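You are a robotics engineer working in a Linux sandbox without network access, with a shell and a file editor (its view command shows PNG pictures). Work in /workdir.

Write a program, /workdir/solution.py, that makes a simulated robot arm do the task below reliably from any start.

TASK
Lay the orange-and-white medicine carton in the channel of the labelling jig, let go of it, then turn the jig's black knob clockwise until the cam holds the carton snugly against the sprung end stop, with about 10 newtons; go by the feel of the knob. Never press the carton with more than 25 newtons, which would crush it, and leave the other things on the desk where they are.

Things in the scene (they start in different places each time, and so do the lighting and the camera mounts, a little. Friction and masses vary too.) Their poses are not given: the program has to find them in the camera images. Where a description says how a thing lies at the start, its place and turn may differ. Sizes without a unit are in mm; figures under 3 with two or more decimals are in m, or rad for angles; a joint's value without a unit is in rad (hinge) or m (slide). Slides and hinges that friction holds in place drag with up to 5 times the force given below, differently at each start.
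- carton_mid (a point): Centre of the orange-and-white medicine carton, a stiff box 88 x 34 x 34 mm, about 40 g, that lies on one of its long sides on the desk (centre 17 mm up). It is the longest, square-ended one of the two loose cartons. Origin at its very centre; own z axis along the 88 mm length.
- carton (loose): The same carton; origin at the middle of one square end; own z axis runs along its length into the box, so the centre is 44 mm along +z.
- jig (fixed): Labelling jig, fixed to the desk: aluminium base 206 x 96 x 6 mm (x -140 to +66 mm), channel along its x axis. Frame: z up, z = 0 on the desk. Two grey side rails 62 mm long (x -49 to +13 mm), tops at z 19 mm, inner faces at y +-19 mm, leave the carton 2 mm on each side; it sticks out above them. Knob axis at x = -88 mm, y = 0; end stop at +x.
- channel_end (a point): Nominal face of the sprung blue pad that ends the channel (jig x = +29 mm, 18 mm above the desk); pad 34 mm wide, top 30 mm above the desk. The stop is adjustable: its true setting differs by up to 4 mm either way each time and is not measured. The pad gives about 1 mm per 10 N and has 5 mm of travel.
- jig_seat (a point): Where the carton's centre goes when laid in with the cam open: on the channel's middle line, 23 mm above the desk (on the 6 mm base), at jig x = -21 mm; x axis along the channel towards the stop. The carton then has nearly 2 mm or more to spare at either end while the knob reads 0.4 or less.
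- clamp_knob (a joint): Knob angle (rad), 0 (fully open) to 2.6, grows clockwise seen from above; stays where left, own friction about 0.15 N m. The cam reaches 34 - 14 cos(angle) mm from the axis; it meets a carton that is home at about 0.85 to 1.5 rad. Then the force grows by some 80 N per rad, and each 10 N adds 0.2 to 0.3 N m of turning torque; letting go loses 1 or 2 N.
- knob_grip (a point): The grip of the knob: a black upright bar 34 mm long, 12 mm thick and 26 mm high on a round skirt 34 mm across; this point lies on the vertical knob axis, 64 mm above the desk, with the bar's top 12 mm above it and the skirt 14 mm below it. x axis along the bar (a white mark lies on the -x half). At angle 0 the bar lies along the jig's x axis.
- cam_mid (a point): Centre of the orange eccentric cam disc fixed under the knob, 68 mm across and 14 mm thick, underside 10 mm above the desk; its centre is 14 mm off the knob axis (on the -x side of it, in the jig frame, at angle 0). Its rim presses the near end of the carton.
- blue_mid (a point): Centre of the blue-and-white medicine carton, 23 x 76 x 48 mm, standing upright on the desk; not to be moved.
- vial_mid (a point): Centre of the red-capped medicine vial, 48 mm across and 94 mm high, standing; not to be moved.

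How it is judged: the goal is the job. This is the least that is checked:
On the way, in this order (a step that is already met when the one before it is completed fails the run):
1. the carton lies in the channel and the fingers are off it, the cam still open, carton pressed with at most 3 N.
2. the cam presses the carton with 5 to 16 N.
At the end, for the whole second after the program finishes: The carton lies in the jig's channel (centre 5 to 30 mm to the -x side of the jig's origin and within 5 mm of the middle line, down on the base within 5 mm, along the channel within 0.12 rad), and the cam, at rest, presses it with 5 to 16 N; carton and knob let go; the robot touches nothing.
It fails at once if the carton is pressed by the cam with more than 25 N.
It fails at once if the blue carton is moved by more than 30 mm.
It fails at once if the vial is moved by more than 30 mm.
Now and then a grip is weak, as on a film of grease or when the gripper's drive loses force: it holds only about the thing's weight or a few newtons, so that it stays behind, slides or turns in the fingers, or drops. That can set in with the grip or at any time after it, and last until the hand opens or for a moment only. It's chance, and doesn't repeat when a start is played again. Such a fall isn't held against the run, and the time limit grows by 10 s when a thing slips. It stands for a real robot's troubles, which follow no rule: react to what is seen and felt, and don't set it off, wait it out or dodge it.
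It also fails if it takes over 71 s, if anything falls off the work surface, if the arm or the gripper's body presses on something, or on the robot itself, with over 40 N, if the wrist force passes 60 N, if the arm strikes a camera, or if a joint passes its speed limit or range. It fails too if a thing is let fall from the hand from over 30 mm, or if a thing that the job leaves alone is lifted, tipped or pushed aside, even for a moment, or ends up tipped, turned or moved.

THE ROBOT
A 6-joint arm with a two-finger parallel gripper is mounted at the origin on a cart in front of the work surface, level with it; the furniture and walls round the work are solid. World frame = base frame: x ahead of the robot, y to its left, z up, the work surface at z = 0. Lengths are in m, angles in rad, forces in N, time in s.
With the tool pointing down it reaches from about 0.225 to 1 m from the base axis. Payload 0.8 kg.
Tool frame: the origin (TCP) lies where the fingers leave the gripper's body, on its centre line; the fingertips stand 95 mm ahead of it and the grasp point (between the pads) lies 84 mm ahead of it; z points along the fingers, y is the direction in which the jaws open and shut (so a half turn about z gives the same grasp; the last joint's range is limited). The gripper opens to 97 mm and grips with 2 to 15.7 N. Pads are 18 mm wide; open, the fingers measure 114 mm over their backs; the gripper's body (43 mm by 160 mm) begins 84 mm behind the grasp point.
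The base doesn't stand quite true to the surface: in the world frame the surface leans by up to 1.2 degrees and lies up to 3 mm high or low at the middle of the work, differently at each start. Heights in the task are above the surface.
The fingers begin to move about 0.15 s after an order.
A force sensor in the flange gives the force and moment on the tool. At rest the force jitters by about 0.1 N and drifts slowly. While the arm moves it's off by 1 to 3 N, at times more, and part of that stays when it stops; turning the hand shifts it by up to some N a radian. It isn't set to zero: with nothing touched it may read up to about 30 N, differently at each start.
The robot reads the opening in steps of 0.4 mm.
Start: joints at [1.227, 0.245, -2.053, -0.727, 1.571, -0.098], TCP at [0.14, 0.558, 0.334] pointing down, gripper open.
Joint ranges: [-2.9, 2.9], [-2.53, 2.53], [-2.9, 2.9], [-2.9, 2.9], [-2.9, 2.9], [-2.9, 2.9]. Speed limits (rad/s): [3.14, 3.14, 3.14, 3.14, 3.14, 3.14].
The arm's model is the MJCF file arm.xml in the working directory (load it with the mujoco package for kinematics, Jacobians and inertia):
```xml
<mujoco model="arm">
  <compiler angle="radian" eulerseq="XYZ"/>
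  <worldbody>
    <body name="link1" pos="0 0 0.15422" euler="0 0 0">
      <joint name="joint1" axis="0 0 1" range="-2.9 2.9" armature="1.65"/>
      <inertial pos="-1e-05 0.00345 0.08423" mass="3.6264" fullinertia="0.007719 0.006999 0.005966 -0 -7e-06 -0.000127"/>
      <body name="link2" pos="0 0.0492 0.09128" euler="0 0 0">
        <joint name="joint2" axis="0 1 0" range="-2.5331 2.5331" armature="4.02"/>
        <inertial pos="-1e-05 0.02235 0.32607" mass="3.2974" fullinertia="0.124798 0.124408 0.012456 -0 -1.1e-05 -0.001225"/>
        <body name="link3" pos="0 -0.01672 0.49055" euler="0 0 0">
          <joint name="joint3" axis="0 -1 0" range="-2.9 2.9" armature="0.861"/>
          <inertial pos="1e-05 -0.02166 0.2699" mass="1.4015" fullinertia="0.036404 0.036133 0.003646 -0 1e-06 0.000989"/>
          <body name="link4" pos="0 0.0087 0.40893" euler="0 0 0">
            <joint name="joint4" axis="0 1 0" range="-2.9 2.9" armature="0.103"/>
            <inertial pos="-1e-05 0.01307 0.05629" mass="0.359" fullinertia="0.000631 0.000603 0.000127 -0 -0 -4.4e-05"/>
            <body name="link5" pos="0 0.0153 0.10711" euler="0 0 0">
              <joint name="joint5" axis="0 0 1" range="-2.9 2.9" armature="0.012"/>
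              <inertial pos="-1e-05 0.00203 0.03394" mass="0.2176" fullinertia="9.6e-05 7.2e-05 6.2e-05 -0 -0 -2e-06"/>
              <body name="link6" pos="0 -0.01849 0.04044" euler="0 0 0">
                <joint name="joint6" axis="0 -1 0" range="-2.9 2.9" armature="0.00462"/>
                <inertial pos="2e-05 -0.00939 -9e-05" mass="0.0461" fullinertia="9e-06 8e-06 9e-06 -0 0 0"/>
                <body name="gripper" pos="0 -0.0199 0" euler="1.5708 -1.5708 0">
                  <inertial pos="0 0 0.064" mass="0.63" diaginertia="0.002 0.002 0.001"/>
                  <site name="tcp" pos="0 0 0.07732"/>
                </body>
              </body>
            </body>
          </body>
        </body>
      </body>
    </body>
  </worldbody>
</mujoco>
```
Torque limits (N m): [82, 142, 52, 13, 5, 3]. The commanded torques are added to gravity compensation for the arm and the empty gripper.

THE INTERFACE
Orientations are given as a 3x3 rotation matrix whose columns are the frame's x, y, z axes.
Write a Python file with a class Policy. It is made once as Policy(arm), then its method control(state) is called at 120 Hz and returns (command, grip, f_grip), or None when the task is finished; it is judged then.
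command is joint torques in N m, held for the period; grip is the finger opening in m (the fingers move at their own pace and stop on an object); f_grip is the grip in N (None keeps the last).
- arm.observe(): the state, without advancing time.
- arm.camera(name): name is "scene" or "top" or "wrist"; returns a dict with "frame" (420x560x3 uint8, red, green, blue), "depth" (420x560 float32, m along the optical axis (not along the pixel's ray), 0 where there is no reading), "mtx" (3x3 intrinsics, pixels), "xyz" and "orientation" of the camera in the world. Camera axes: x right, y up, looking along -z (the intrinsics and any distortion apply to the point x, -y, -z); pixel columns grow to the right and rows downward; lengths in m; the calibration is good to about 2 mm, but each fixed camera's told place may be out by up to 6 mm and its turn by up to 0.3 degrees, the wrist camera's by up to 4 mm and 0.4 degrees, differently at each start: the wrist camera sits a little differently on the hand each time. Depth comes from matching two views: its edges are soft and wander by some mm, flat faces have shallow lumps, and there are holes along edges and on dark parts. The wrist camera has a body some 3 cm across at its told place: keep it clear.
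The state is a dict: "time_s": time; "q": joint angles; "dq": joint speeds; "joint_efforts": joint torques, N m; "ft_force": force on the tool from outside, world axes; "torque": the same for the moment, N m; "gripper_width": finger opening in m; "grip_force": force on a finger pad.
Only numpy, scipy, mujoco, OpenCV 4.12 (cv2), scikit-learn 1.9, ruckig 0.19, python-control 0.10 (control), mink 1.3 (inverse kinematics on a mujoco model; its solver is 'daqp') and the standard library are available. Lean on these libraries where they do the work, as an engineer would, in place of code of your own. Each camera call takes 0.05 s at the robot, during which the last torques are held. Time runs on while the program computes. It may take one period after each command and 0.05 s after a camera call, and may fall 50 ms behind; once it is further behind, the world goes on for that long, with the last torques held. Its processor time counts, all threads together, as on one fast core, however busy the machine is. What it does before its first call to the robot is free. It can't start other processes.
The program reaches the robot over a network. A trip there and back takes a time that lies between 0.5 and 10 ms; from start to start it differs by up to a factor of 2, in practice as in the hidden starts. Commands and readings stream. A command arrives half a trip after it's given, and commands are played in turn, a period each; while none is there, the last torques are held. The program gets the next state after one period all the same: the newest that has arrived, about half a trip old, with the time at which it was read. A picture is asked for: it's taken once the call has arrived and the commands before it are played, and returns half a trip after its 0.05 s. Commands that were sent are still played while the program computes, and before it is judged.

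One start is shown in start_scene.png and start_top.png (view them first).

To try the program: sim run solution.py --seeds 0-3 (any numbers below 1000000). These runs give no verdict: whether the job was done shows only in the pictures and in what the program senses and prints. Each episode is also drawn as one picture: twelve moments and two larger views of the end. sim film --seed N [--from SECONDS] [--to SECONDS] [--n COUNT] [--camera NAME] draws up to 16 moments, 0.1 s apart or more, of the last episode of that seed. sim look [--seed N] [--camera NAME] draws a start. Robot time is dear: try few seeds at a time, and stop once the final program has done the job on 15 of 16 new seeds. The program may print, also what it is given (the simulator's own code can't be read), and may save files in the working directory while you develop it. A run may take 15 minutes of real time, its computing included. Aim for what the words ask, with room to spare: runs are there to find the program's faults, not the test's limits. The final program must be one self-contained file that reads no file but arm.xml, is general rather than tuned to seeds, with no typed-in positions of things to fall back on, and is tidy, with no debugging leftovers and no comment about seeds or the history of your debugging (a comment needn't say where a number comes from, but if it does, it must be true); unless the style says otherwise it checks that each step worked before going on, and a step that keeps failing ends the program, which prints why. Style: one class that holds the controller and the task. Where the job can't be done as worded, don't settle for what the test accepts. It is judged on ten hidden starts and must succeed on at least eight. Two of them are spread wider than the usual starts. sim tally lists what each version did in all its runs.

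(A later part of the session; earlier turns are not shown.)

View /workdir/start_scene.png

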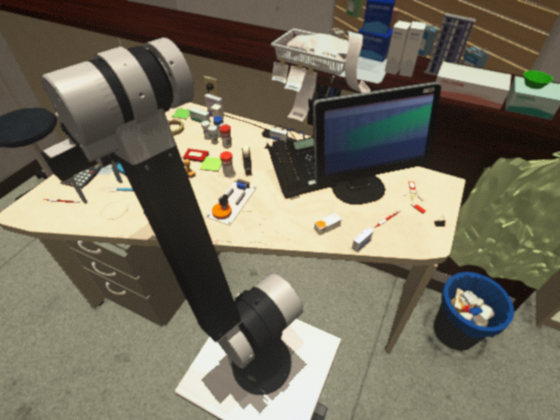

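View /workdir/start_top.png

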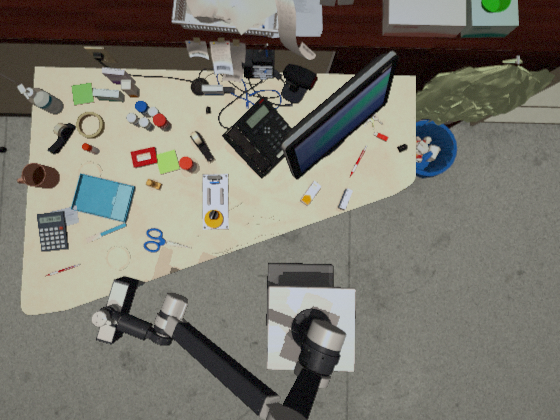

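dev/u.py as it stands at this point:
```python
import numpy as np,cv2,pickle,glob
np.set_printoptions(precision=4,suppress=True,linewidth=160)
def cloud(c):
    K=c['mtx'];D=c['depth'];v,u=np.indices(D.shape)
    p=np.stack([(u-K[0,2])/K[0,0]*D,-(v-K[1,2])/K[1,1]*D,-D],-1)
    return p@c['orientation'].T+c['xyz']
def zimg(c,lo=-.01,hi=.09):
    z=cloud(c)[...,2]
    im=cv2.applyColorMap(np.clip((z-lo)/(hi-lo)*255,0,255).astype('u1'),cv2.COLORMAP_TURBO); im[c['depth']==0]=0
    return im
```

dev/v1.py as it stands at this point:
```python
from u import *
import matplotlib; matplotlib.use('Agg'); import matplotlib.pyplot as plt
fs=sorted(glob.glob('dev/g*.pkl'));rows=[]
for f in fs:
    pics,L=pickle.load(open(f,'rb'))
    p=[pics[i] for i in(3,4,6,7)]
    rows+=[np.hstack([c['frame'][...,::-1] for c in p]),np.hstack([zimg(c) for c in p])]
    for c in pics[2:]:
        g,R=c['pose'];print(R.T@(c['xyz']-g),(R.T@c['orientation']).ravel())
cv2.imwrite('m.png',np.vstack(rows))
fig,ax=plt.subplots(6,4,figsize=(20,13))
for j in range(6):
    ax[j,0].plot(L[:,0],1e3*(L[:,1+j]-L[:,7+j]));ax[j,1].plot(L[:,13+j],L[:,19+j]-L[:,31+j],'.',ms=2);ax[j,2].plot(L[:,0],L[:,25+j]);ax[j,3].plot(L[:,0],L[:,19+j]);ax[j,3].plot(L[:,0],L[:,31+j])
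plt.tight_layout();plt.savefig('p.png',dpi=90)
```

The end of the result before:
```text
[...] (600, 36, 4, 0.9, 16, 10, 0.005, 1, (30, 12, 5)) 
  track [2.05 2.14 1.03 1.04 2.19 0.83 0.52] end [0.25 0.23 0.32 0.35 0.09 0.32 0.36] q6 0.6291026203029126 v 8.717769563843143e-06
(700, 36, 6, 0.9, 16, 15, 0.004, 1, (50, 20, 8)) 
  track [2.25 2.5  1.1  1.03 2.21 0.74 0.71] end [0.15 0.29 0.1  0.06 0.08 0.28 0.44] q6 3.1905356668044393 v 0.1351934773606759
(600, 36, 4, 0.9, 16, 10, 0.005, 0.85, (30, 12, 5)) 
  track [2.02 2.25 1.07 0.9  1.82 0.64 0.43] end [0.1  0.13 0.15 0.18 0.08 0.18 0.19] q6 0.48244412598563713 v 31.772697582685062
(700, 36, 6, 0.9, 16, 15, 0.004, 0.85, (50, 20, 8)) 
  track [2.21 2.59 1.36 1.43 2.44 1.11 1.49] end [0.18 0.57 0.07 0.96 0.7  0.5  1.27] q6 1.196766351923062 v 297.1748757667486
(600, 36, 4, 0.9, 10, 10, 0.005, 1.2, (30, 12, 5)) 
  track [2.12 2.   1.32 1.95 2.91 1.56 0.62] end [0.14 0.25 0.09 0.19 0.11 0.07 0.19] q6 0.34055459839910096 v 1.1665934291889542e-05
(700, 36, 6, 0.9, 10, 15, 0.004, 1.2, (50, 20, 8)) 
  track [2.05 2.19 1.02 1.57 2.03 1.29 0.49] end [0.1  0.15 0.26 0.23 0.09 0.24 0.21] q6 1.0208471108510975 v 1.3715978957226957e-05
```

```bash
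cd /workdir; cat > solution.py <<'E'
"""Lay the orange carton in the labelling jig and clamp it with the cam, by feel.

Poses are 4x4 matrices. The hand's pose is the tool frame moved to the grasp point.
The carton's frame is at its centre, with x along its length and z out of its top face.
The task is a generator that yields once per control period.
"""
from collections import deque
from itertools import product
from types import SimpleNamespace

import cv2
import mink
import mujoco
import numpy as np
from scipy import ndimage
from scipy.optimize import brentq, least_squares
from scipy.spatial.transform import Rotation

DT = 1 / 120

# Arm and servo.
TORQUE_LIMIT = np.array([82, 142, 52, 13, 5, 3.0])
DRY_FRICTION = np.array([4.6, 10.2, 3.4, 0.84, 0.305, 0.23])
VISCOUS_FRICTION = np.array([3.9, 5.5, 2.3, 0.33, 0.29, 0.18])
KP, KD, KI = 600.0, 36.0, 5.0
WRIST_KP = np.array([0, 0, 0, 30, 14, 6.0])
JOINT_RANGE = np.array([2.8, 2.43, 2.8, 2.8, 2.8, 2.8])

# Hand, in its own frame.
GRASP_DEPTH = 0.084
FINGERTIP, PAD_HALF_WIDTH = 0.011, 0.009
FINGER_FRONT, PAD_ROOT = 0.0075, -0.0415
OPEN, GRIP_FORCE = 0.097, 15.7
LOOK_LEAN = 0.295                  # the wrist camera then looks straight down

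# Carton, and the jig in its own frame.
CARTON = np.array([0.044, 0.017, 0.017])    # half sizes
BASE_TOP, RAIL_TOP, CAM_TOP, PAD_TOP, KNOB_TOP = 0.006, 0.019, 0.024, 0.030, 0.076
KNOB_X, PAD_X = -0.088, 0.029
CAM_RADIUS, CAM_OFFSET, BAR_THICKNESS = 0.034, 0.014, 0.012
TIP_HEIGHT = 0.0165                # fingertips over the carton's underside: clears the rails
CLAMP_TORQUE = 0.28                # on top of the knob's friction: about 10 N after letting go


class TaskError(Exception):
    """The job cannot go on."""


class Retry(Exception):
    """A step did not work and may be tried again."""


# ---------------------------------------------------------------- geometry

def pose(x=0.0, y=0.0, z=0.0, yaw=0.0, pitch=0.0):
    T = np.eye(4)
    T[:3, :3] = Rotation.from_euler("ZY", [yaw, pitch]).as_matrix()
    T[:3, 3] = x, y, z
    return T


def pointing_down(lean=0.0):
    """Hand with the fingers down, leaning back by `lean` about the jaws' axis."""
    return pose(pitch=-lean) @ np.diag([1.0, -1, -1, 1])


def heading(T):
    return np.arctan2(T[1, 0], T[0, 0])


def wrap(angle):
    return (angle + np.pi) % (2 * np.pi) - np.pi


def local(T, points):
    return (points - T[:3, 3]) @ T[:3, :3]


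def relative(A, B):
    return np.linalg.solve(A, B)


def blend(A, B, share):
    """Pose part of the way from A to B. The heading never passes through the robot's base."""
    def angles(T):
        yaw, pitch, roll = Rotation.from_matrix(T[:3, :3] * [1, -1, -1]).as_euler("ZYX")
        outward = np.arctan2(T[1, 3], T[0, 3])
        return np.array([outward + wrap(yaw - outward), pitch, roll])

    T = A + share * (B - A)
    mixed = (1 - share) * angles(A) + share * angles(B)
    T[:3, :3] = Rotation.from_euler("ZYX", mixed).as_matrix() * [1, -1, -1]
    return T


def box_distance(points, centre, half):
    """Signed distance to an axis-aligned box or rectangle."""
    d = np.abs(points - centre) - half
    return np.linalg.norm(np.maximum(d, 0), axis=-1) + np.minimum(d.max(axis=-1), 0)


def cam_reach(angle):
    """Jig x of the cam's rim."""
    return KNOB_X + CAM_RADIUS - CAM_OFFSET * np.cos(angle)


def bar_twist(width):
    """Angle by which the knob's bar lags in jaws that it has prised open to `width`."""
    def excess(a):
        return BAR_THICKNESS / np.cos(a) + 2 * PAD_HALF_WIDTH * np.tan(a) - width
    return brentq(excess, 0, 1.4) if width > BAR_THICKNESS else 0.0


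# ---------------------------------------------------------------- vision

def unproject(shot):
    """World point of every pixel; holes take the nearest depth reading."""
    depth, K = shot["depth"], shot["mtx"]
    nearest = ndimage.distance_transform_edt(depth == 0, return_distances=False, return_indices=True)
    depth = depth[tuple(nearest)]
    v, u = np.indices(depth.shape)
    rays = np.dstack([(u - K[0, 2]) / K[0, 0], (K[1, 2] - v) / K[1, 1], -np.ones(depth.shape)])
    points = shot["xyz"] + (rays * depth[..., None]) @ shot["orientation"].T
    step = cv2.morphologyEx(depth, cv2.MORPH_GRADIENT, np.ones((3, 3)))
    return SimpleNamespace(rgb=shot["frame"], points=points, eye=np.array(shot["xyz"]),
                           pixel=depth / K[0, 0], solid=(shot["depth"] > 0) & (step < 0.04 * depth))


def fit_plane(points, bands):
    """Frame on the dominant, roughly level plane, found by trimming to ever thinner bands."""
    A = np.c_[points[:, :2], np.ones(len(points))]
    c = np.array([0, 0, np.median(points[:, 2])])
    for band in bands:
        near = np.abs(points[:, 2] - A @ c) < band
        c = np.linalg.lstsq(A[near], points[near, 2], rcond=None)[0]
    z = np.array([-c[0], -c[1], 1]) / np.linalg.norm([c[0], c[1], 1])
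    x = np.array([1, 0, c[0]]) / np.hypot(1, c[0])
    T = np.eye(4)
    T[:3] = np.c_[x, np.cross(z, x), z, [0, 0, c[2]]]
    return T


def find_desk(view, bands):
    points = view.points[::4, ::4].reshape(-1, 3)
    return fit_plane(points[(np.abs(points[:, 2]) < 0.045) & (points[:, 0] > 0.25)], bands)


def level_fixed_view(view):
    """Scale a fixed camera's depth so that the desk lies at the height of the robot's base."""
    desk = find_desk(view, (0.03, 0.02, 0.012, 0.012))
    desk_z = (desk @ [0.55, 0.2, 0, 1])[2]
    view.points = view.eye + (view.points - view.eye) * view.eye[2] / (view.eye[2] - desk_z)
    view.desk = find_desk(view, (0.02, 0.012, 0.012))
    return view


def finger_offset(view, hand, width):
    """Where the open fingers appear less where they are: the wrist camera's error, in hand axes."""
    p = local(hand, view.points)
    inside = ndimage.binary_erosion((p[..., 2] < 0.03) & (np.abs(p[..., 0]) < 0.03), iterations=2)
    inside &= view.solid & (p[..., 2] > -0.068) & (np.abs(np.abs(p[..., 1]) - width / 2) < 0.016)
    p, rgb = p[inside], view.rgb[inside].astype(float)
    blueness = (rgb[:, 2] + 2) / (rgb[:, 0] + 2)
    if len(p) < 1000:
        raise TaskError("the wrist camera does not see the fingers")
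    pad = blueness > 1.3 * np.median(blueness[p[:, 2] < -0.052])
    x = np.percentile(p[~pad, 0], 70)
    face = pad & (np.abs(p[:, 0] - x + FINGER_FRONT) < 0.004) & (p[:, 2] > -0.033)
    y = np.mean([np.median(p[face & (side * p[:, 1] > 0), 1]) for side in (-1, 1)])
    z = np.percentile(p[pad, 2], 2)
    return np.array([x - FINGER_FRONT, y, z - PAD_ROOT])


def orange_patches(view):
    """Raised orange patches as (area, centre), the largest first."""
    mask = cv2.inRange(cv2.cvtColor(view.rgb, cv2.COLOR_RGB2HSV), (8, 130, 80), (33, 255, 255))
    height = local(view.desk, view.points)[..., 2]
    mask &= (height > 0.008) & (height < 0.09) & (np.linalg.norm(view.points, axis=2) < 0.9)
    labels, count = ndimage.label(mask, np.ones((3, 3)))
    areas = ndimage.sum_labels(view.pixel ** 2, labels, np.arange(1, count + 1))
    return [(areas[i], view.points[labels == i + 1].mean(axis=0))
            for i in np.argsort(-areas) if areas[i] > 2e-4]


def rough_knob(view):
    """The cam: the largest orange patch with something as tall as the knob in its middle."""
    for area, centre in orange_patches(view):
        near = np.linalg.norm(view.points[..., :2] - centre[:2], axis=2) < 0.03
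        if area > 0.0012 and local(view.desk, view.points[near])[:, 2].max() > 0.045:
            return centre
    raise TaskError("the jig is not in sight")


def rough_cartons(view, knob):
    """Poses of the carton-shaped bumps that end in an orange patch, the likeliest first."""
    points = local(view.desk, view.points).reshape(-1, 3)
    found = []
    for _, centre in orange_patches(view):
        if np.linalg.norm(centre[:2] - knob[:2]) < 0.045:
            continue
        x, y, _ = local(view.desk, centre)
        near = points[np.hypot(points[:, 0] - x, points[:, 1] - y) < 0.1]
        fits = []
        for yaw in np.arange(0, 2 * np.pi, 0.1):
            T = pose(x, y, CARTON[2], yaw) @ pose(0.028)
            d = box_distance(local(T, near)[:, :2], 0, CARTON[:2])
            top, around = near[d < -0.003, 2], near[(d > 0.005) & (d < 0.015), 2]
            if len(top) and len(around):
                fits.append((np.abs(top - np.median(around) - 2 * CARTON[2]).mean(), T))
        found += sorted(fits, key=lambda fit: fit[0])[:1]
    return [view.desk @ T for misfit, T in sorted(found, key=lambda fit: fit[0]) if misfit < 0.018]


def outline(view, T, level, top, region):
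    """Where the height in frame T crosses `level` below a face at height `top`.

    Each point comes twice: as measured, which is right on a wall that faces the camera,
    and slid along its ray up to `top`, which is right on an edge that hides the ground.
    """
    p, eye = local(T, view.points), local(T, view.eye)
    near = region(p) & ~ndimage.binary_dilation(p[..., 2] > top + 0.005, iterations=3)
    rays = p - eye
    rays /= -rays[..., 2:]
    crossings = []
    for a, b in ((np.s_[1:], np.s_[:-1]), (np.s_[:, 1:], np.s_[:, :-1])):
        ha, hb = p[a][..., 2] - level, p[b][..., 2] - level
        k = (ha * hb < 0) & (near[a] | near[b])
        share = (ha[k] / (ha[k] - hb[k]))[:, None]
        crossings.append(rays[a][k] + share * (rays[b][k] - rays[a][k]))
    rays = np.vstack(crossings)
    return np.stack([eye + rays * (eye[2] - h) for h in (level, top)])


def fit_outlines(parts, start):
    """Fit parameters to (outline, distance function) pairs; each shape may swell a little.

    Returns the parameters and the share of the points that lie on their shapes.
    """
    def residuals(x):
        swell = x[len(start):]
        errors = [distance(points, x).min(axis=0) - s for (points, distance), s in zip(parts, swell)]
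        return np.concatenate(errors + [swell])

    if min(points.shape[1] for points, _ in parts) < 15:
        return np.array(start), 0.0
    x = np.r_[start, np.zeros(len(parts))]
    for scale in (0.002, 0.0007):
        x = least_squares(residuals, x, loss="cauchy", f_scale=scale, x_scale="jac", max_nfev=25).x
    return x[:len(start)], np.mean(np.abs(residuals(x)) < 0.0015)


def planar(points, x):
    """Points' coordinates in the planar frame (x, y, yaw)."""
    return local(pose(x[0], x[1], 0, x[2]), points)[..., :2]


def rough_jig(view, cam):
    """Jig pose from the knob's top and the heading at which rails and pad fit the heights."""
    p = local(view.desk, view.points[view.solid])
    p = p[np.linalg.norm(p[:, :2] - local(view.desk, cam)[:2], axis=1) < 0.17]
    bar = p[(np.abs(p[:, 2] - KNOB_TOP) < 0.004) &
            (np.linalg.norm(p[:, :2] - local(view.desk, cam)[:2], axis=1) < 0.05)]
    if len(bar) < 50:
        raise Retry("the knob is not in sight")
    x, y = np.median(bar[:, :2], axis=0)
    plate, rails = (p[np.abs(p[:, 2] - h) < 0.002][::5] for h in (BASE_TOP, RAIL_TOP))

    def score(T):
        a, b = local(T, plate)[:, :2], local(T, rails)[:, :2]
        b[:, 1] = np.abs(b[:, 1])
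        return (np.sum(box_distance(a, (-0.037, 0), (0.103, 0.048)) < 0) +
                3 * np.sum(box_distance(b, (-0.018, 0.024), (0.031, 0.005)) < 0.001))

    return view.desk @ max((pose(x, y, 0, yaw) @ pose(-KNOB_X) for yaw in np.arange(-np.pi, np.pi, 0.03)), key=score)


def on_desk(view, T):
    """Frame T, set down level on the desk as this view sees it."""
    T = relative(view.desk, T)
    return view.desk @ pose(T[0, 3], T[1, 3], 0, heading(T))


def fit_jig(view, guess):
    """Jig pose from the outlines of its base and rails."""
    def base(xy):
        return box_distance(xy, (-0.037, 0), (0.103, 0.048))

    def rails(xy):
        return box_distance(np.stack([xy[..., 0], np.abs(xy[..., 1])], -1), (-0.018, 0.024), (0.031, 0.005))

    jig = on_desk(view, guess)
    parts = [(outline(view, jig, BASE_TOP / 2, BASE_TOP, lambda p: np.abs(base(p[..., :2])) < 0.007),
              lambda p, x: base(planar(p, x))),
             (outline(view, jig, (BASE_TOP + RAIL_TOP) / 2, RAIL_TOP, lambda p: rails(p[..., :2]) < 0.006),
              lambda p, x: rails(planar(p, x)))]
    x, quality = fit_outlines(parts, [0, 0, 0])
    if quality < 0.6:
        raise Retry("the jig's outline does not fit")
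    return jig @ pose(x[0], x[1], 0, x[2])


def fit_knob_angle(view, jig):
    """Knob angle from the eccentric cam's rim and the bar's outline."""
    def cam(p, x):
        return np.linalg.norm(planar(p, [x[1], x[2], -x[0]]) + [CAM_OFFSET, 0], axis=-1) - CAM_RADIUS

    def bar(p, x):
        return box_distance(planar(p, [x[1], x[2], -x[0]]), 0, (0.017, BAR_THICKNESS / 2))

    axis = on_desk(view, jig) @ pose(KNOB_X)
    rim = outline(view, axis, 0.017, CAM_TOP, lambda p: np.hypot(p[..., 0], p[..., 1]) < 0.054)
    grip = outline(view, axis, 0.064, KNOB_TOP, lambda p: np.hypot(p[..., 0], p[..., 1]) < 0.024)
    start = max(np.arange(-0.2, 2.8, 0.05), key=lambda a: np.sum(np.abs(cam(rim, [a, 0, 0]).min(axis=0)) < 0.0015))
    x, quality = fit_outlines([(rim, lambda p, x: cam(p, [x[0], 0, 0])), (grip, bar)], [start, 0, 0])
    if quality < 0.5:
        raise Retry("the cam's outline does not fit")
    return x[0]


def fit_pad(view, jig):
    """Jig x of the end stop's face."""
    edge = outline(view, on_desk(view, jig), 0.018, PAD_TOP,
                   lambda p: (np.abs(p[..., 1]) < 0.013) & (np.abs(p[..., 0] - PAD_X) < 0.008))
    if edge.shape[1] < 10:
        raise Retry("the end stop is not in sight")
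    return np.median(edge[..., 0].max(axis=0))


def fit_carton(view, near, radius=0.25):
    """Pose of the carton from an upward face of its size close to the point `near`, or None."""
    z = cv2.GaussianBlur(view.points[..., 2], (0, 0), 1.2)
    flat = np.hypot(*np.gradient(z)) < 0.8 * view.pixel
    flat &= (np.linalg.norm(view.points - near, axis=2) < radius) & (local(view.desk, view.points)[..., 2] > 0.012)
    labels, count = ndimage.label(ndimage.binary_opening(flat, iterations=2))
    areas = ndimage.sum_labels(view.pixel ** 2, labels, np.arange(1, count + 1))
    found = []
    for i in np.flatnonzero((areas > 0.0013) & (areas < 0.004)):
        face = view.points[labels == i + 1]
        T = fit_plane(face, (0.05, 0.003, 0.0015))
        (x, y), size, angle = cv2.minAreaRect(local(T, face)[:, :2].astype(np.float32))
        if not (0.070 < max(size) < 0.098 and 0.022 < min(size) < 0.040):
            continue
        T = T @ pose(x, y, 0, np.radians(angle) + (size[1] > size[0]) * np.pi / 2)
        edge = outline(view, T, -0.006, 0, lambda p: box_distance(p, 0, (0.05, 0.023, 0.012)) < 0)
        shape = (edge, lambda p, x: box_distance(planar(p, x), 0, CARTON[:2]))
        x, quality = fit_outlines([shape], [0, 0, 0])
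        swell = np.median(shape[1](edge, x).min(axis=0)) if quality else 1
        if quality > 0.65 and abs(swell) < 0.0025:
            T = T @ pose(x[0], x[1], -CARTON[2], x[2])
            found.append(T if T[:2, 0] @ T[:2, 3] > 0 else T @ pose(yaw=np.pi))
    return min(found, key=lambda T: np.linalg.norm(T[:3, 3] - near), default=None)


def obstacle_points(view, lowest):
    """Thinned cloud of what stands on the desk, higher than `lowest`."""
    p = view.points[view.solid]
    p = p[(local(view.desk, p)[:, 2] > lowest) & (p[:, 2] < 0.55) & (np.hypot(p[:, 0], p[:, 1]) < 0.85)]
    cells = np.floor(p / 0.005).astype(int) @ [1, 1000, 1000000]
    _, first, count = np.unique(cells, return_index=True, return_counts=True)
    return p[first[count * np.median(view.pixel) ** 2 > 3e-6]]


# ---------------------------------------------------------------- the robot

class Policy:
    def __init__(self, arm):
        self.arm = arm
        self.model = mujoco.MjModel.from_xml_path("arm.xml")
        self.model.opt.gravity[:] = 0          # the robot compensates gravity itself
        self.data = mujoco.MjData(self.model)
        self.kinematics = mink.Configuration(self.model)
        self.reach = mink.FrameTask("tcp", "site", position_cost=1.0, orientation_cost=1.0)
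        self.task = self.run()

        self.state = None
        self.q_goal = None
        self.dq_goal = np.zeros(6)
        self.integral = np.zeros(6)
        self.resting = False
        self.opening = OPEN
        self.wrenches = deque(maxlen=12)

        self.camera_mount = None               # the wrist camera's told place on the hand
        self.camera_errors = []
        self.obstacles = np.empty((0, 3))
        self.furniture = np.empty((0, 3))
        self.held = None                       # the carton's pose in the hand
        self.jig = None
        self.pad_x = None
        self.knob_angle = None
        self.knob_friction = []

    # ------------------------------------------------------------ servo

    def control(self, state):
        self.state = state
        self.wrenches.append(np.r_[state["ft_force"], state["torque"]])
        if self.q_goal is None:
            self.q_goal = np.array(state["q"])
        previous = self.q_goal
        try:
            next(self.task)
        except StopIteration:
            return None
        except TaskError as error:
            print(f"Giving up: {error}")
            return None
        return self.torques(previous), self.opening, GRIP_FORCE

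    def torques(self, q_now):
        """Computed torque with friction feedforward. At rest the joints' friction holds the arm."""
        if self.resting:
            self.integral[:] = self.dq_goal[:] = 0
            return np.zeros(6)
        dq = (self.q_goal - q_now) / DT
        ddq = np.clip((dq - self.dq_goal) / DT, -10, 10)
        self.dq_goal = dq
        self.data.qpos[:], self.data.qvel[:] = self.state["q"], dq
        mujoco.mj_forward(self.model, self.data)
        inertia = np.zeros((6, 6))
        mujoco.mj_fullM(self.model, self.data, inertia)

        error = q_now - self.state["q"]
        spring = KP * inertia @ error + WRIST_KP * error
        limit = np.r_[0.5 * DRY_FRICTION[:5], 1.5]
        self.integral = np.clip(self.integral + KI * DT * spring, -limit, limit)
        friction = VISCOUS_FRICTION * dq + 0.9 * DRY_FRICTION * np.clip((dq + 10 * error) / 0.005, -1, 1)
        torque = inertia @ (ddq + KD * (dq - self.state["dq"])) + self.data.qfrc_bias
        return np.clip(torque + spring + self.integral + friction, -TORQUE_LIMIT, TORQUE_LIMIT)

    def hand(self, q=None):
        self.kinematics.update(self.state["q"] if q is None else q)
        return self.kinematics.get_transform_frame_to_world("tcp", "site").as_matrix() @ pose(z=GRASP_DEPTH)

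    def joints(self, hand, q, steps=2):
        self.kinematics.update(q)
        self.reach.set_target(mink.SE3.from_matrix(hand @ pose(z=-GRASP_DEPTH)))
        for _ in range(steps):
            step = mink.solve_ik(self.kinematics, [self.reach], 1.0, "daqp", damping=1e-6)
            self.kinematics.integrate_inplace(step, 1.0)
        return self.kinematics.q

    def wrench(self):
        return np.mean(self.wrenches, axis=0)

    # ------------------------------------------------------------ planning

    def reachable(self, hand):
        q = self.q_goal
        start = self.hand(q)
        for share in np.linspace(0.2, 1, 5):
            q = self.joints(blend(start, hand, share), q, steps=3)
        return np.all(np.abs(q) < JOINT_RANGE) and np.abs(self.hand(q) - hand).max() < 1e-3

    def clearance(self, hand, opening, held=None):
        """Least distance from the obstacles to the hand, wrist, camera and the carton held."""
        p = local(hand, self.obstacles)
        p = p[box_distance(p, (0.025, 0, -0.11), (0.075, 0.085, 0.15)) < 0.04]
        if not len(p):
            return 0.04
        mirrored = np.c_[p[:, 0], np.abs(p[:, 1]), p[:, 2]]
        distances = [
            box_distance(mirrored, (0, opening / 2 + 0.005, -0.0365), (0.009, 0.005, 0.0475)),   # fingers
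            box_distance(mirrored, (0, opening / 2 + 0.015, -0.084), (0.019, 0.015, 0.009)),     # their slides
            box_distance(p, (0, 0, -0.1225), (0.0215, 0.08, 0.0385)),                            # body
            box_distance(p, (0, 0, -0.2), (0.035, 0.035, 0.04)),                                 # wrist
            box_distance(p, self.camera_mount, (0.018, 0.022, 0.018))]
        if held is not None:
            distances.append(box_distance(local(held, p), 0, CARTON))
        return min(0.04, min(d.min() for d in distances))

    def travel(self, goal):
        """Move to `goal`, by way of raised and drawn-back poses if the straight way is not clear."""
        yield from self.rest()
        start = self.hand()
        opening = max(self.opening, self.state["gripper_width"])
        ends = [self.clearance(T, opening, self.held) for T in (start, goal)]

        def aside(T, up, back):
            shift = -back * T[:2, 3] / np.linalg.norm(T[:2, 3])
            return pose(*shift, max(start[2, 3], goal[2, 3]) + up - T[2, 3]) @ T

        def margin(route):
            """Least clearance to spare on the route; close to its ends, less is asked for."""
            worst = np.inf
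            for A, B in zip([start] + route, route):
                for share in np.linspace(0, 1, 2 + int(self.duration(A, B) * 8)):
                    T = blend(A, B, share)
                    away = [np.linalg.norm(T[:3, 3] - E[:3, 3]) for E in (start, goal)]
                    wanted = min(0.015, *(c - 0.002 + 0.1 * a for c, a in zip(ends, away)))
                    worst = min(worst, self.clearance(T, opening, self.held) - wanted)
                    if worst < -0.008:
                        return worst
            return worst

        routes = [[goal]] + [[aside(blend(start, goal, 0.5), up, back), goal]
                             for up, back in ((0, 0.04), (0.04, 0.04), (0.04, 0.08))]
        routes += [[aside(start, up, back), aside(goal, up, back), goal]
                   for up, back in ((0, 0.03), (0.04, 0), (0.04, 0.04), (0.04, 0.09), (0.1, 0), (0.1, 0.09))]
        tried = []
        for route in routes:
            tried.append((margin(route), route))
            if tried[-1][0] >= 0:
                break
        spare, route = max(tried, key=lambda t: t[0])
        if spare < -0.008:
            raise Retry("no clear way for the hand")
        for waypoint in route:
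            yield from self.move(waypoint)

    # ------------------------------------------------------------ motion

    @staticmethod
    def duration(A, B):
        turn = Rotation.from_matrix(relative(blend(A, B, 0.5), A)[:3, :3]).magnitude() * 2
        distance = np.linalg.norm(B[:3, 3] - A[:3, 3])
        return max(0.35, 2.6 * np.sqrt(distance), turn / 1.15, np.sqrt(turn))

    def move(self, goal, seconds=None, stop=None):
        """Straight minimum-jerk move; returns True if `stop` cut it short."""
        self.resting = False
        start = self.hand(self.q_goal)
        steps = int((seconds or self.duration(start, goal)) / DT)
        for t in np.arange(1, steps + 1) / steps:
            if stop and stop():
                return True
            self.q_goal = self.joints(blend(start, goal, t ** 3 * (10 - 15 * t + 6 * t * t)), self.q_goal)
            yield
        return False

    def feel_towards(self, goal, seconds, force):
        """Move until the hand meets `force` against its way; returns True if it did."""
        way = goal[:3, 3] - self.hand()[:3, 3]
        way /= np.linalg.norm(way)
        zero = self.wrench()[:3]
        touched = yield from self.move(goal, seconds, lambda: (zero - self.wrench()[:3]) @ way > force)
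        if touched:
            yield from self.rest(0)
        return touched

    def wait(self, seconds):
        for _ in range(int(seconds / DT)):
            yield

    def rest(self, settle=0.12):
        """Settle and take the torques off, so that the arm stays put while the program computes."""
        if not self.resting:
            yield from self.wait(settle)
            self.resting = True
            yield from self.wait(0.06)
            self.q_goal = np.array(self.state["q"])
            yield

    def set_jaws(self, opening):
        """Order the opening, wait until the fingers stand still and return their width."""
        self.opening = opening
        widths = deque(maxlen=12)
        for tick in range(int(2.5 / DT)):
            yield
            widths.append(self.state["gripper_width"])
            if abs(widths[-1] - opening) < 0.001 or (tick * DT > 0.35 and np.ptp(widths) < 0.0005):
                break
        return widths[-1]

    # ------------------------------------------------------------ looking

    def overview(self):
        """Map the desk with the fixed cameras; returns the top view."""
        yield from self.rest()
        top, scene = (level_fixed_view(unproject(self.arm.camera(name))) for name in ("top", "scene"))
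        self.camera_mount = local(self.hand(), self.arm.camera("wrist")["xyz"])
        points = np.vstack([obstacle_points(top, 0.06), obstacle_points(scene, 0.06)])
        self.obstacles = self.furniture = points[points[:, 0] > max(0.25, self.hand()[0, 3] + 0.14)]
        yield
        return top

    def snapshot(self):
        """Wrist view, corrected for the camera's place on the hand."""
        yield from self.rest()
        view = unproject(self.arm.camera("wrist"))
        hand, width = self.hand(), self.state["gripper_width"]
        if width > OPEN - 0.003:
            self.camera_errors.append(finger_offset(view, hand, width))
        shift = hand[:3, :3] @ np.median(self.camera_errors, axis=0)
        view.points -= shift
        view.eye -= shift
        view.desk = find_desk(view, (0.012, 0.006, 0.003, 0.002, 0.0015))
        own = box_distance(local(hand, view.points), (0, 0, -0.045), (0.03, 0.1, 0.062)) < 0
        view.solid &= ~ndimage.binary_dilation(own, iterations=4)
        return view

    def look_at(self, target, height):
        """Take a view from `height` above the target, or from as close to there as is clear."""
        self.opening = OPEN
        yield from self.rest()
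        outward = np.arctan2(target[1, 3], target[0, 3])
        yaw = outward + np.clip(wrap(heading(target) - outward), -1.4, 1.4)
        for back, up in sorted(product(np.arange(0, 0.15, 0.02), (0, 0.03, 0.06)), key=sum):
            eye = pose(target[0, 3] - back * np.cos(outward), target[1, 3] - back * np.sin(outward), height + up, yaw)
            hand = eye @ pointing_down(LOOK_LEAN) @ pose(*-self.camera_mount)
            if self.clearance(hand, OPEN) > 0.02 and self.reachable(hand):
                break
        else:
            raise Retry("no clear place to look from")
        yield from self.travel(hand)
        yield from self.set_jaws(OPEN)
        view = yield from self.snapshot()
        return view

    def remember(self, view, carton=None):
        """Plan from now on with what this view shows, other than the carton, and the known furniture."""
        points = obstacle_points(view, 0.026)
        if carton is not None:
            points = points[box_distance(local(carton, points), 0, CARTON) > 0.007]
        self.obstacles = np.vstack([self.furniture, points])

    # ------------------------------------------------------------ the task

    def run(self):
        top = yield from self.overview()
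        cam = rough_knob(top)
        yield from self.attempt("finding the jig", 3, lambda: self.survey_jig(cam))
        guesses = rough_cartons(top, cam)
        yield from self.attempt("laying the carton in", 4, lambda: self.load_carton(guesses))
        yield from self.attempt("clamping", 4, self.clamp)
        print(f"Done: carton clamped, knob at {self.knob_angle:.2f} rad.")

    def attempt(self, name, tries, step):
        for _ in range(tries):
            try:
                return (yield from step())
            except Retry as error:
                print(f"{self.state['time_s']:.1f} s, {name}: {error}")
        yield from self.rest()
        raise TaskError(f"{name} failed {tries} times")

    def survey_jig(self, cam):
        view = yield from self.look_at(pose(cam[0] + 0.03, cam[1]), 0.29)
        guess = rough_jig(view, cam)
        view = yield from self.look_at(guess @ pose(-0.035), 0.25)
        self.jig = fit_jig(view, fit_jig(view, guess))
        self.pad_x = fit_pad(view, self.jig)
        self.knob_angle = fit_knob_angle(view, self.jig)
        self.furniture = np.vstack([self.furniture, obstacle_points(view, 0.062)])
        self.obstacles = self.furniture

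    def seated(self, carton):
        if carton is None:
            return False
        T = relative(self.jig, carton)
        return (-0.028 < T[0, 3] < -0.008 and abs(T[1, 3]) < 0.004 and abs(T[1, 0]) < 0.1
                and abs(T[2, 3] - BASE_TOP - CARTON[2]) < 0.003 and T[2, 2] > np.cos(0.08))

    def find_carton(self, guesses):
        for guess in guesses:
            view = yield from self.look_at(guess @ pose(-0.02), 0.28)
            carton = fit_carton(view, guess[:3, 3])
            if carton is not None:
                self.remember(view, carton)
                return carton
        raise Retry("the carton is not in sight")

    def load_carton(self, guesses):
        """One try at bringing the carton into the channel; keeps `guesses` at where it may be."""
        carton = yield from self.find_carton(guesses)
        if self.seated(carton):
            return
        guesses[:] = [carton] + guesses[:2]
        try:
            yield from self.pick(carton)
            yield from self.carry_and_insert(carton)
        except Retry:
            if self.held is not None:
                guesses.insert(0, pose(*(self.hand() @ self.held)[:2, 3]))
            yield from self.let_go()
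            raise
        yield from self.let_go()
        guesses.insert(0, self.jig @ pose(-0.021))
        yield from self.inspect()

    def plan_grasp(self, carton):
        """Hand pose and opening with the most room; leaning back keeps the camera off tall things."""
        level = pose(*carton[:3, 3], heading(carton))
        if carton[2, 2] > np.cos(0.06):
            level = carton
        options = []
        for lean, opening, shift, flip in product((0.3, 0.45, 0.6, 0.75), (0.06, 0.046), (0, -0.012), (0, np.pi)):
            height = TIP_HEIGHT - CARTON[2] + FINGERTIP * np.cos(lean) + PAD_HALF_WIDTH * np.sin(lean)
            hand = level @ pose(yaw=flip) @ pose(shift - 0.003 * np.tan(lean), 0, height) @ pointing_down(lean)
            room = min(self.clearance(pose(z=up) @ hand, opening) for up in (0, 0.025, 0.05))
            cost = 0.015 * lean + 0.2 * (0.06 - opening) - 0.3 * shift + 0.004 * flip
            options.append((min(room, 0.025) - cost, room, hand, opening))
        for _, room, hand, opening in sorted(options, key=lambda option: -option[0]):
            if room > 0.002 and self.reachable(hand):
                return hand, opening
        raise Retry("no room to grasp the carton")

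    def pick(self, carton):
        hand, self.opening = self.plan_grasp(carton)
        yield
        yield from self.travel(pose(z=0.045) @ hand)
        yield from self.set_jaws(self.opening)
        if (yield from self.feel_towards(hand, 0.9, 8)):
            raise Retry("the fingers hit something on the way down")
        yield from self.wait(0.1)
        width = yield from self.set_jaws(0)
        if abs(width - 2 * CARTON[1]) > 0.004:
            raise Retry(f"the jaws closed to {width * 1000:.0f} mm, not on the carton")
        self.held = planned = relative(self.hand(), carton)
        yield from self.move(pose(z=0.012) @ hand, 0.45)
        held = yield from self.measure_hold()
        if held is None or abs(held[2, 3] - planned[2, 3]) > 0.005 or self.grip_is_weak():
            yield from self.feel_towards(hand, 0.5, 6)
            raise Retry("the carton is not held firmly")
        self.held = held

    def grip_is_weak(self):
        return self.state["grip_force"] < 0.5 * GRIP_FORCE

    def dropped(self):
        return self.state["gripper_width"] < 2 * CARTON[1] - 0.006

    def measure_hold(self):
        """The carton's pose in the hand, or None. The jaws leave it free only in their own plane."""
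        view = yield from self.snapshot()
        hand = self.hand()
        carton = fit_carton(view, hand[:3, 3], 0.08)
        if carton is None or self.dropped():
            return None
        T = relative(hand, carton)
        along = T[:3, 0] * np.sign(T[0, 0])
        return pose(T[0, 3], 0, T[2, 3], pitch=-np.arctan2(along[2], along[0])) @ pointing_down()

    def carry_and_insert(self, origin):
        seat = self.jig @ pose((cam_reach(self.knob_angle) + self.pad_x) / 2, 0, BASE_TOP + CARTON[2])

        def hand_at(carton):
            return carton @ np.linalg.inv(self.held)

        yield from self.move(pose(z=0.03) @ self.hand(self.q_goal))
        yield from self.travel(hand_at(seat @ pose(0.004, 0, 0.06)))
        for side in (0, 0.0015, -0.0015):
            yield from self.move(hand_at(seat @ pose(0, side, 0.032)))
            held = yield from self.measure_hold()
            if self.dropped():
                raise Retry("the carton fell from the fingers")
            if held is None or not self.can_seat(seat, held):
                yield from self.put_back(origin)
                raise Retry("the carton has moved too far in the fingers")
            self.held = held
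            yield from self.move(hand_at(seat @ pose(0, side, 0.030)))
            yield from self.wait(0.2)
            yield from self.feel_towards(hand_at(seat @ pose(0, side, -0.003)), 1.7, 4)
            if relative(seat, self.hand() @ self.held)[2, 3] < 0.006:
                return
        yield from self.move(hand_at(seat @ pose(0, 0, 0.032)))
        yield from self.put_back(origin)
        raise Retry("the carton does not go into the channel")

    def can_seat(self, seat, held):
        hand = seat @ np.linalg.inv(held)
        tips = (relative(self.jig, hand) @ [[-PAD_HALF_WIDTH, PAD_HALF_WIDTH], [0, 0], [FINGERTIP] * 2, [1, 1]])[2]
        lean = np.arcsin(relative(self.jig, hand)[2, 0])
        return tips.min() > RAIL_TOP - 0.002 and -0.1 < lean < 0.9 and self.reachable(hand)

    def put_back(self, origin):
        hand = origin @ np.linalg.inv(self.held)
        yield from self.move(pose(z=0.03) @ self.hand(self.q_goal))
        yield from self.travel(pose(z=0.05) @ hand)
        yield from self.wait(0.15)
        yield from self.feel_towards(hand, 1.3, 4)

    def let_go(self):
        """Open the jaws a little and draw the fingers up."""
        self.held = None
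        yield from self.rest()
        yield from self.set_jaws(np.clip(self.state["gripper_width"] + 0.012, 0.046, OPEN))
        yield from self.move(pose(z=0.045) @ self.hand())

    def inspect(self):
        """Look at the jig: check the carton's seat and read the knob's angle."""
        view = yield from self.look_at(self.jig @ pose(-0.05), 0.27)
        carton = fit_carton(view, self.jig[:3, 3], 0.12)
        if not self.seated(carton):
            raise Retry("the carton does not lie in the channel")
        self.knob_angle = fit_knob_angle(view, self.jig)
        self.obstacles = self.furniture

    # ------------------------------------------------------------ the knob

    def contact_angle(self):
        """Knob angle at which the cam should meet the carton at the end stop."""
        return np.arccos((KNOB_X + CAM_RADIUS - self.pad_x + 2 * CARTON[0]) / CAM_OFFSET)

    def on_knob(self, turn, up=0.0):
        """Hand on the knob's bar, turned clockwise by `turn` from the jig's x axis."""
        return self.jig @ pose(KNOB_X, 0, 0.065 + up, -turn) @ pointing_down()

    def plan_turn(self):
        """First and last hand angle of the grip on the bar that leaves the most room to turn."""
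        wanted = max(self.contact_angle() - self.knob_angle, 0) + 0.8
        outward = heading(self.jig) - np.arctan2(*self.on_knob(0)[1::-1, 3])
        options = []
        for first in self.knob_angle + np.array([0, -np.pi]):
            span = 0
            for step in np.linspace(0, wanted, 9):
                hand = self.on_knob(first + step, 0.03)
                if abs(first + step - outward) > 3 or self.clearance(hand, 0.04) < 0.012 or not self.reachable(hand):
                    break
                span = step
            options.append((span, first))
        span, first = max(options)
        if span < 0.5:
            raise Retry("no room to turn the knob")
        return first, first + span

    def learn_sensor_offset(self, first, last):
        """Turn the empty hand above the knob: the sensor's zero is a sinusoid of the heading."""
        def terms():
            yaw = heading(self.hand())
            return np.array([1, np.cos(yaw), np.sin(yaw)])

        yield from self.travel(self.on_knob(last, 0.035))
        samples = []
        for _ in self.move(self.on_knob(first, 0.035)):
            samples.append(np.r_[terms(), self.wrenches[-1]])
            yield
        samples = np.array(samples)
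        fit = np.linalg.lstsq(samples[:, :3], samples[:, 3:], rcond=None)[0]
        return lambda: terms() @ fit

    def clamp(self):
        yield from self.rest()
        first, last = self.plan_turn()
        self.opening = 0.036
        yield
        offset = yield from self.learn_sensor_offset(first, last)
        try:
            if (yield from self.feel_towards(self.on_knob(first), 0.8, 8)):
                raise Retry("the fingers hit the knob")
            yield from self.wait(0.2)
            zero = self.wrench() - offset()
            width = yield from self.set_jaws(0)
            if abs(width - BAR_THICKNESS) > 0.005:
                raise Retry(f"the jaws closed to {width * 1000:.0f} mm, not on the knob")
            yield from self.turn_knob(first, last, lambda: self.wrenches[-1] - offset() - zero)
        except Retry:
            yield from self.let_go()
            yield from self.inspect()
            raise
        yield from self.let_go()
        yield from self.inspect()
        if self.knob_angle < self.contact_angle() - 0.1:
            self.knob_friction.clear()
            raise Retry("the knob felt tight, but the cam is short of the carton")

    def turn_knob(self, first, last, wrench):
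        """Turn until the torque stands CLAMP_TORQUE above the friction felt while the cam was free."""
        start, contact = self.knob_angle, self.contact_angle()
        turn, speed, shift = first, 0.0, np.zeros(3)
        recent = deque(maxlen=10)
        self.resting = False
        while turn < last:
            recent.append(wrench())
            force, torque = np.mean(recent, axis=0)[:3], np.mean(recent, axis=0)[5]
            twist = bar_twist(self.state["gripper_width"])
            lag = heading(relative(self.on_knob(turn), self.hand()))
            angle = start + turn + lag - first - twist
            if self.grip_is_weak() or twist > 0.6:
                raise Retry("the knob slips in the fingers")
            if start + 0.08 < angle < contact - 0.15:
                self.knob_friction.append(torque)
            extra = torque - np.median(self.knob_friction) if len(self.knob_friction) > 20 else 0
            if extra > CLAMP_TORQUE:
                return
            if angle > contact + 0.3:
                raise TaskError("the knob does not tighten where the cam should meet the carton")
            speed += np.clip((0.12 if extra > 0.1 else 0.3) - speed, -2 * DT, 2 * DT)
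            turn += speed * DT
            shift[:2] += DT * 0.0004 * (force - np.clip(force, -2, 2))[:2]
            self.q_goal = self.joints(pose(*shift) @ self.on_knob(turn), self.q_goal)
            yield
        raise Retry("the wrist is at the end of its turn")
E
cat > dev/t1.py <<'E'
import sys;sys.path.insert(0,'.')
from u import *
import time
from solution import *
import solution as S
fs=sorted(glob.glob('dev/g*.pkl'))
for f in fs:
    pics,L=pickle.load(open(f,'rb'))
    t=time.time();top=level_fixed_view(unproject(pics[0]));cam=rough_knob(top);g=rough_cartons(top,cam);print(cam,[(T[:3,3],heading(T)) for T in g],len(obstacle_points(top,.06)),time.time()-t)
    errs=[]
    for c in pics[2:]:
        H=np.eye(4);H[:3,3],H[:3,:3]=c['pose']
        if c['w']>.09: errs.append(finger_offset(unproject(c),H,c['w']));print('fo',errs[-1]*1e3)
    for corr in (0,1):
      for i,c in enumerate(pics[3:]):
        t=time.time()
        H=np.eye(4);H[:3,3],H[:3,:3]=c['pose'];v=unproject(c);s=corr*H[:3,:3]@np.median(errs,0);v.points-=s;v.eye-=s
        v.desk=find_desk(v,(0.012, 0.006, 0.003, 0.002, 0.0015))
        own = box_distance(local(H, v.points), (0, 0, -0.045), (0.03, 0.1, 0.062)) < 0
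        v.solid &= ~ndimage.binary_dilation(own, iterations=4)
        if i<4:
          try:
            J0=rough_jig(v,cam);J=fit_jig(v,fit_jig(v,J0));print(J0[:2,3]*1e3,J[:3,3]*1e3,'%.4f'%heading(J),J[:2,2],'knob %.3f'%fit_knob_angle(v,J),'pad %.1f'%(1e3*fit_pad(v,J)),time.time()-t)
          except Retry as e:print(e)
        else:
            T=fit_carton(v,g[0][:3,3]);print(T[:3,3],heading(T),T[:3,2],time.time()-t,len(obstacle_points(v,.026)))
E
python dev/t1.py
```

```text
[0.3941 0.3297 0.022 ] [(array([ 0.5483, -0.0007,  0.0143]), np.float64(-0.6831116932934344))] 8674 0.0845940113067627
fo [-0.4731 -1.1601  0.5918]
fo [-0.476  -1.2723  0.7081]
fo [-0.5562 -1.3852  0.562 ]
fo [-0.5205 -1.3259  0.7788]
fo [-0.5408 -1.3348  0.6051]
[491.9857 294.9267] [490.7969 295.6816   2.8496] -0.2543 [-0.0144 -0.0112] knob 0.225 pad 30.9 0.2804586887359619
the end stop is not in sight
[493.0071 293.5584] [492.8024 294.6383   3.1505] -0.2548 [-0.0112 -0.0067] knob 0.236 pad 31.1 0.27632927894592285
[489.2139 295.1388] [490.4531 295.4889   2.8946] -0.2558 [-0.0143 -0.0113] knob 0.251 pad 31.3 0.26738476753234863
[ 0.5425 -0.0057  0.0161] -0.6607999511532052 [-0.0159 -0.0114  0.9998] 0.08520054817199707 658
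[492.2934 293.5965] [491.1046 294.3513   3.5781] -0.2543 [-0.0144 -0.0112] knob 0.225 pad 30.9 0.2941746711730957
the end stop is not in sight
[491.7715 292.8502] [491.5662 293.9304   3.7556] -0.2548 [-0.0112 -0.0067] knob 0.236 pad 31.1 0.28041815757751465
[489.5647 293.8288] [490.8047 294.1786   3.6396] -0.2558 [-0.0143 -0.0113] knob 0.251 pad 31.3 0.2865312099456787
[ 0.5428 -0.007   0.0169] -0.660799951138255 [-0.0159 -0.0114  0.9998] 0.08882665634155273 664
[0.4166 0.262  0.0226] [(array([ 0.4937, -0.057 ,  0.0188]), np.float64(-0.4832063033472081))] 8329 0.08360409736633301
fo [ 0.0264  1.2425 -2.7149]
fo [ 0.0753  1.1506 -2.6794]
fo [ 0.0073  1.2348 -2.7654]
fo [ 0.0533  1.1004 -2.7518]
fo [ 0.0504  1.1812 -2.7543]
[513.4594 240.8512] [513.8954 239.7361   6.0355] -0.1775 [-0.002   0.0127] knob 0.335 pad 30.8 0.30081653594970703
[517.4231 241.7536] [518.5564 239.969    7.3394] -0.1745 [-0.0099  0.0152] knob 0.341 pad 30.0 0.2742938995361328
[516.3111 241.4647] [514.8626 242.327    6.6408] -0.1748 [-0.0032  0.006 ] knob 0.347 pad 30.5 0.28336048126220703
[513.9748 240.3687] [513.4236 239.848    5.9116] -0.1746 [-0.0021  0.0128] knob 0.348 pad 30.8 0.28603315353393555
[ 0.491  -0.0525  0.0246] -0.43721097161120703 [-0.0024  0.011   0.9999] 0.08854007720947266 376
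[514.2357 242.0357] [514.6718 240.9205   3.3965] -0.1775 [-0.002   0.0127] knob 0.335 pad 30.8 0.30408501625061035
[516.2454 241.6289] [517.3802 239.8475   4.5886] -0.1744 [-0.0099  0.0152] knob 0.341 pad 30.0 0.2802307605743408
[517.4719 241.6884] [516.0227 242.5508   3.8887] -0.1748 [-0.0032  0.006 ] knob 0.347 pad 30.5 0.28477907180786133
[514.7205 241.5332] [514.1693 241.0125   3.2549] -0.1746 [-0.0021  0.0128] knob 0.348 pad 30.8 0.28613924980163574
[ 0.4918 -0.0513  0.022 ] -0.43721097162958833 [-0.0024  0.011   0.9999] 0.09054374694824219 473
```

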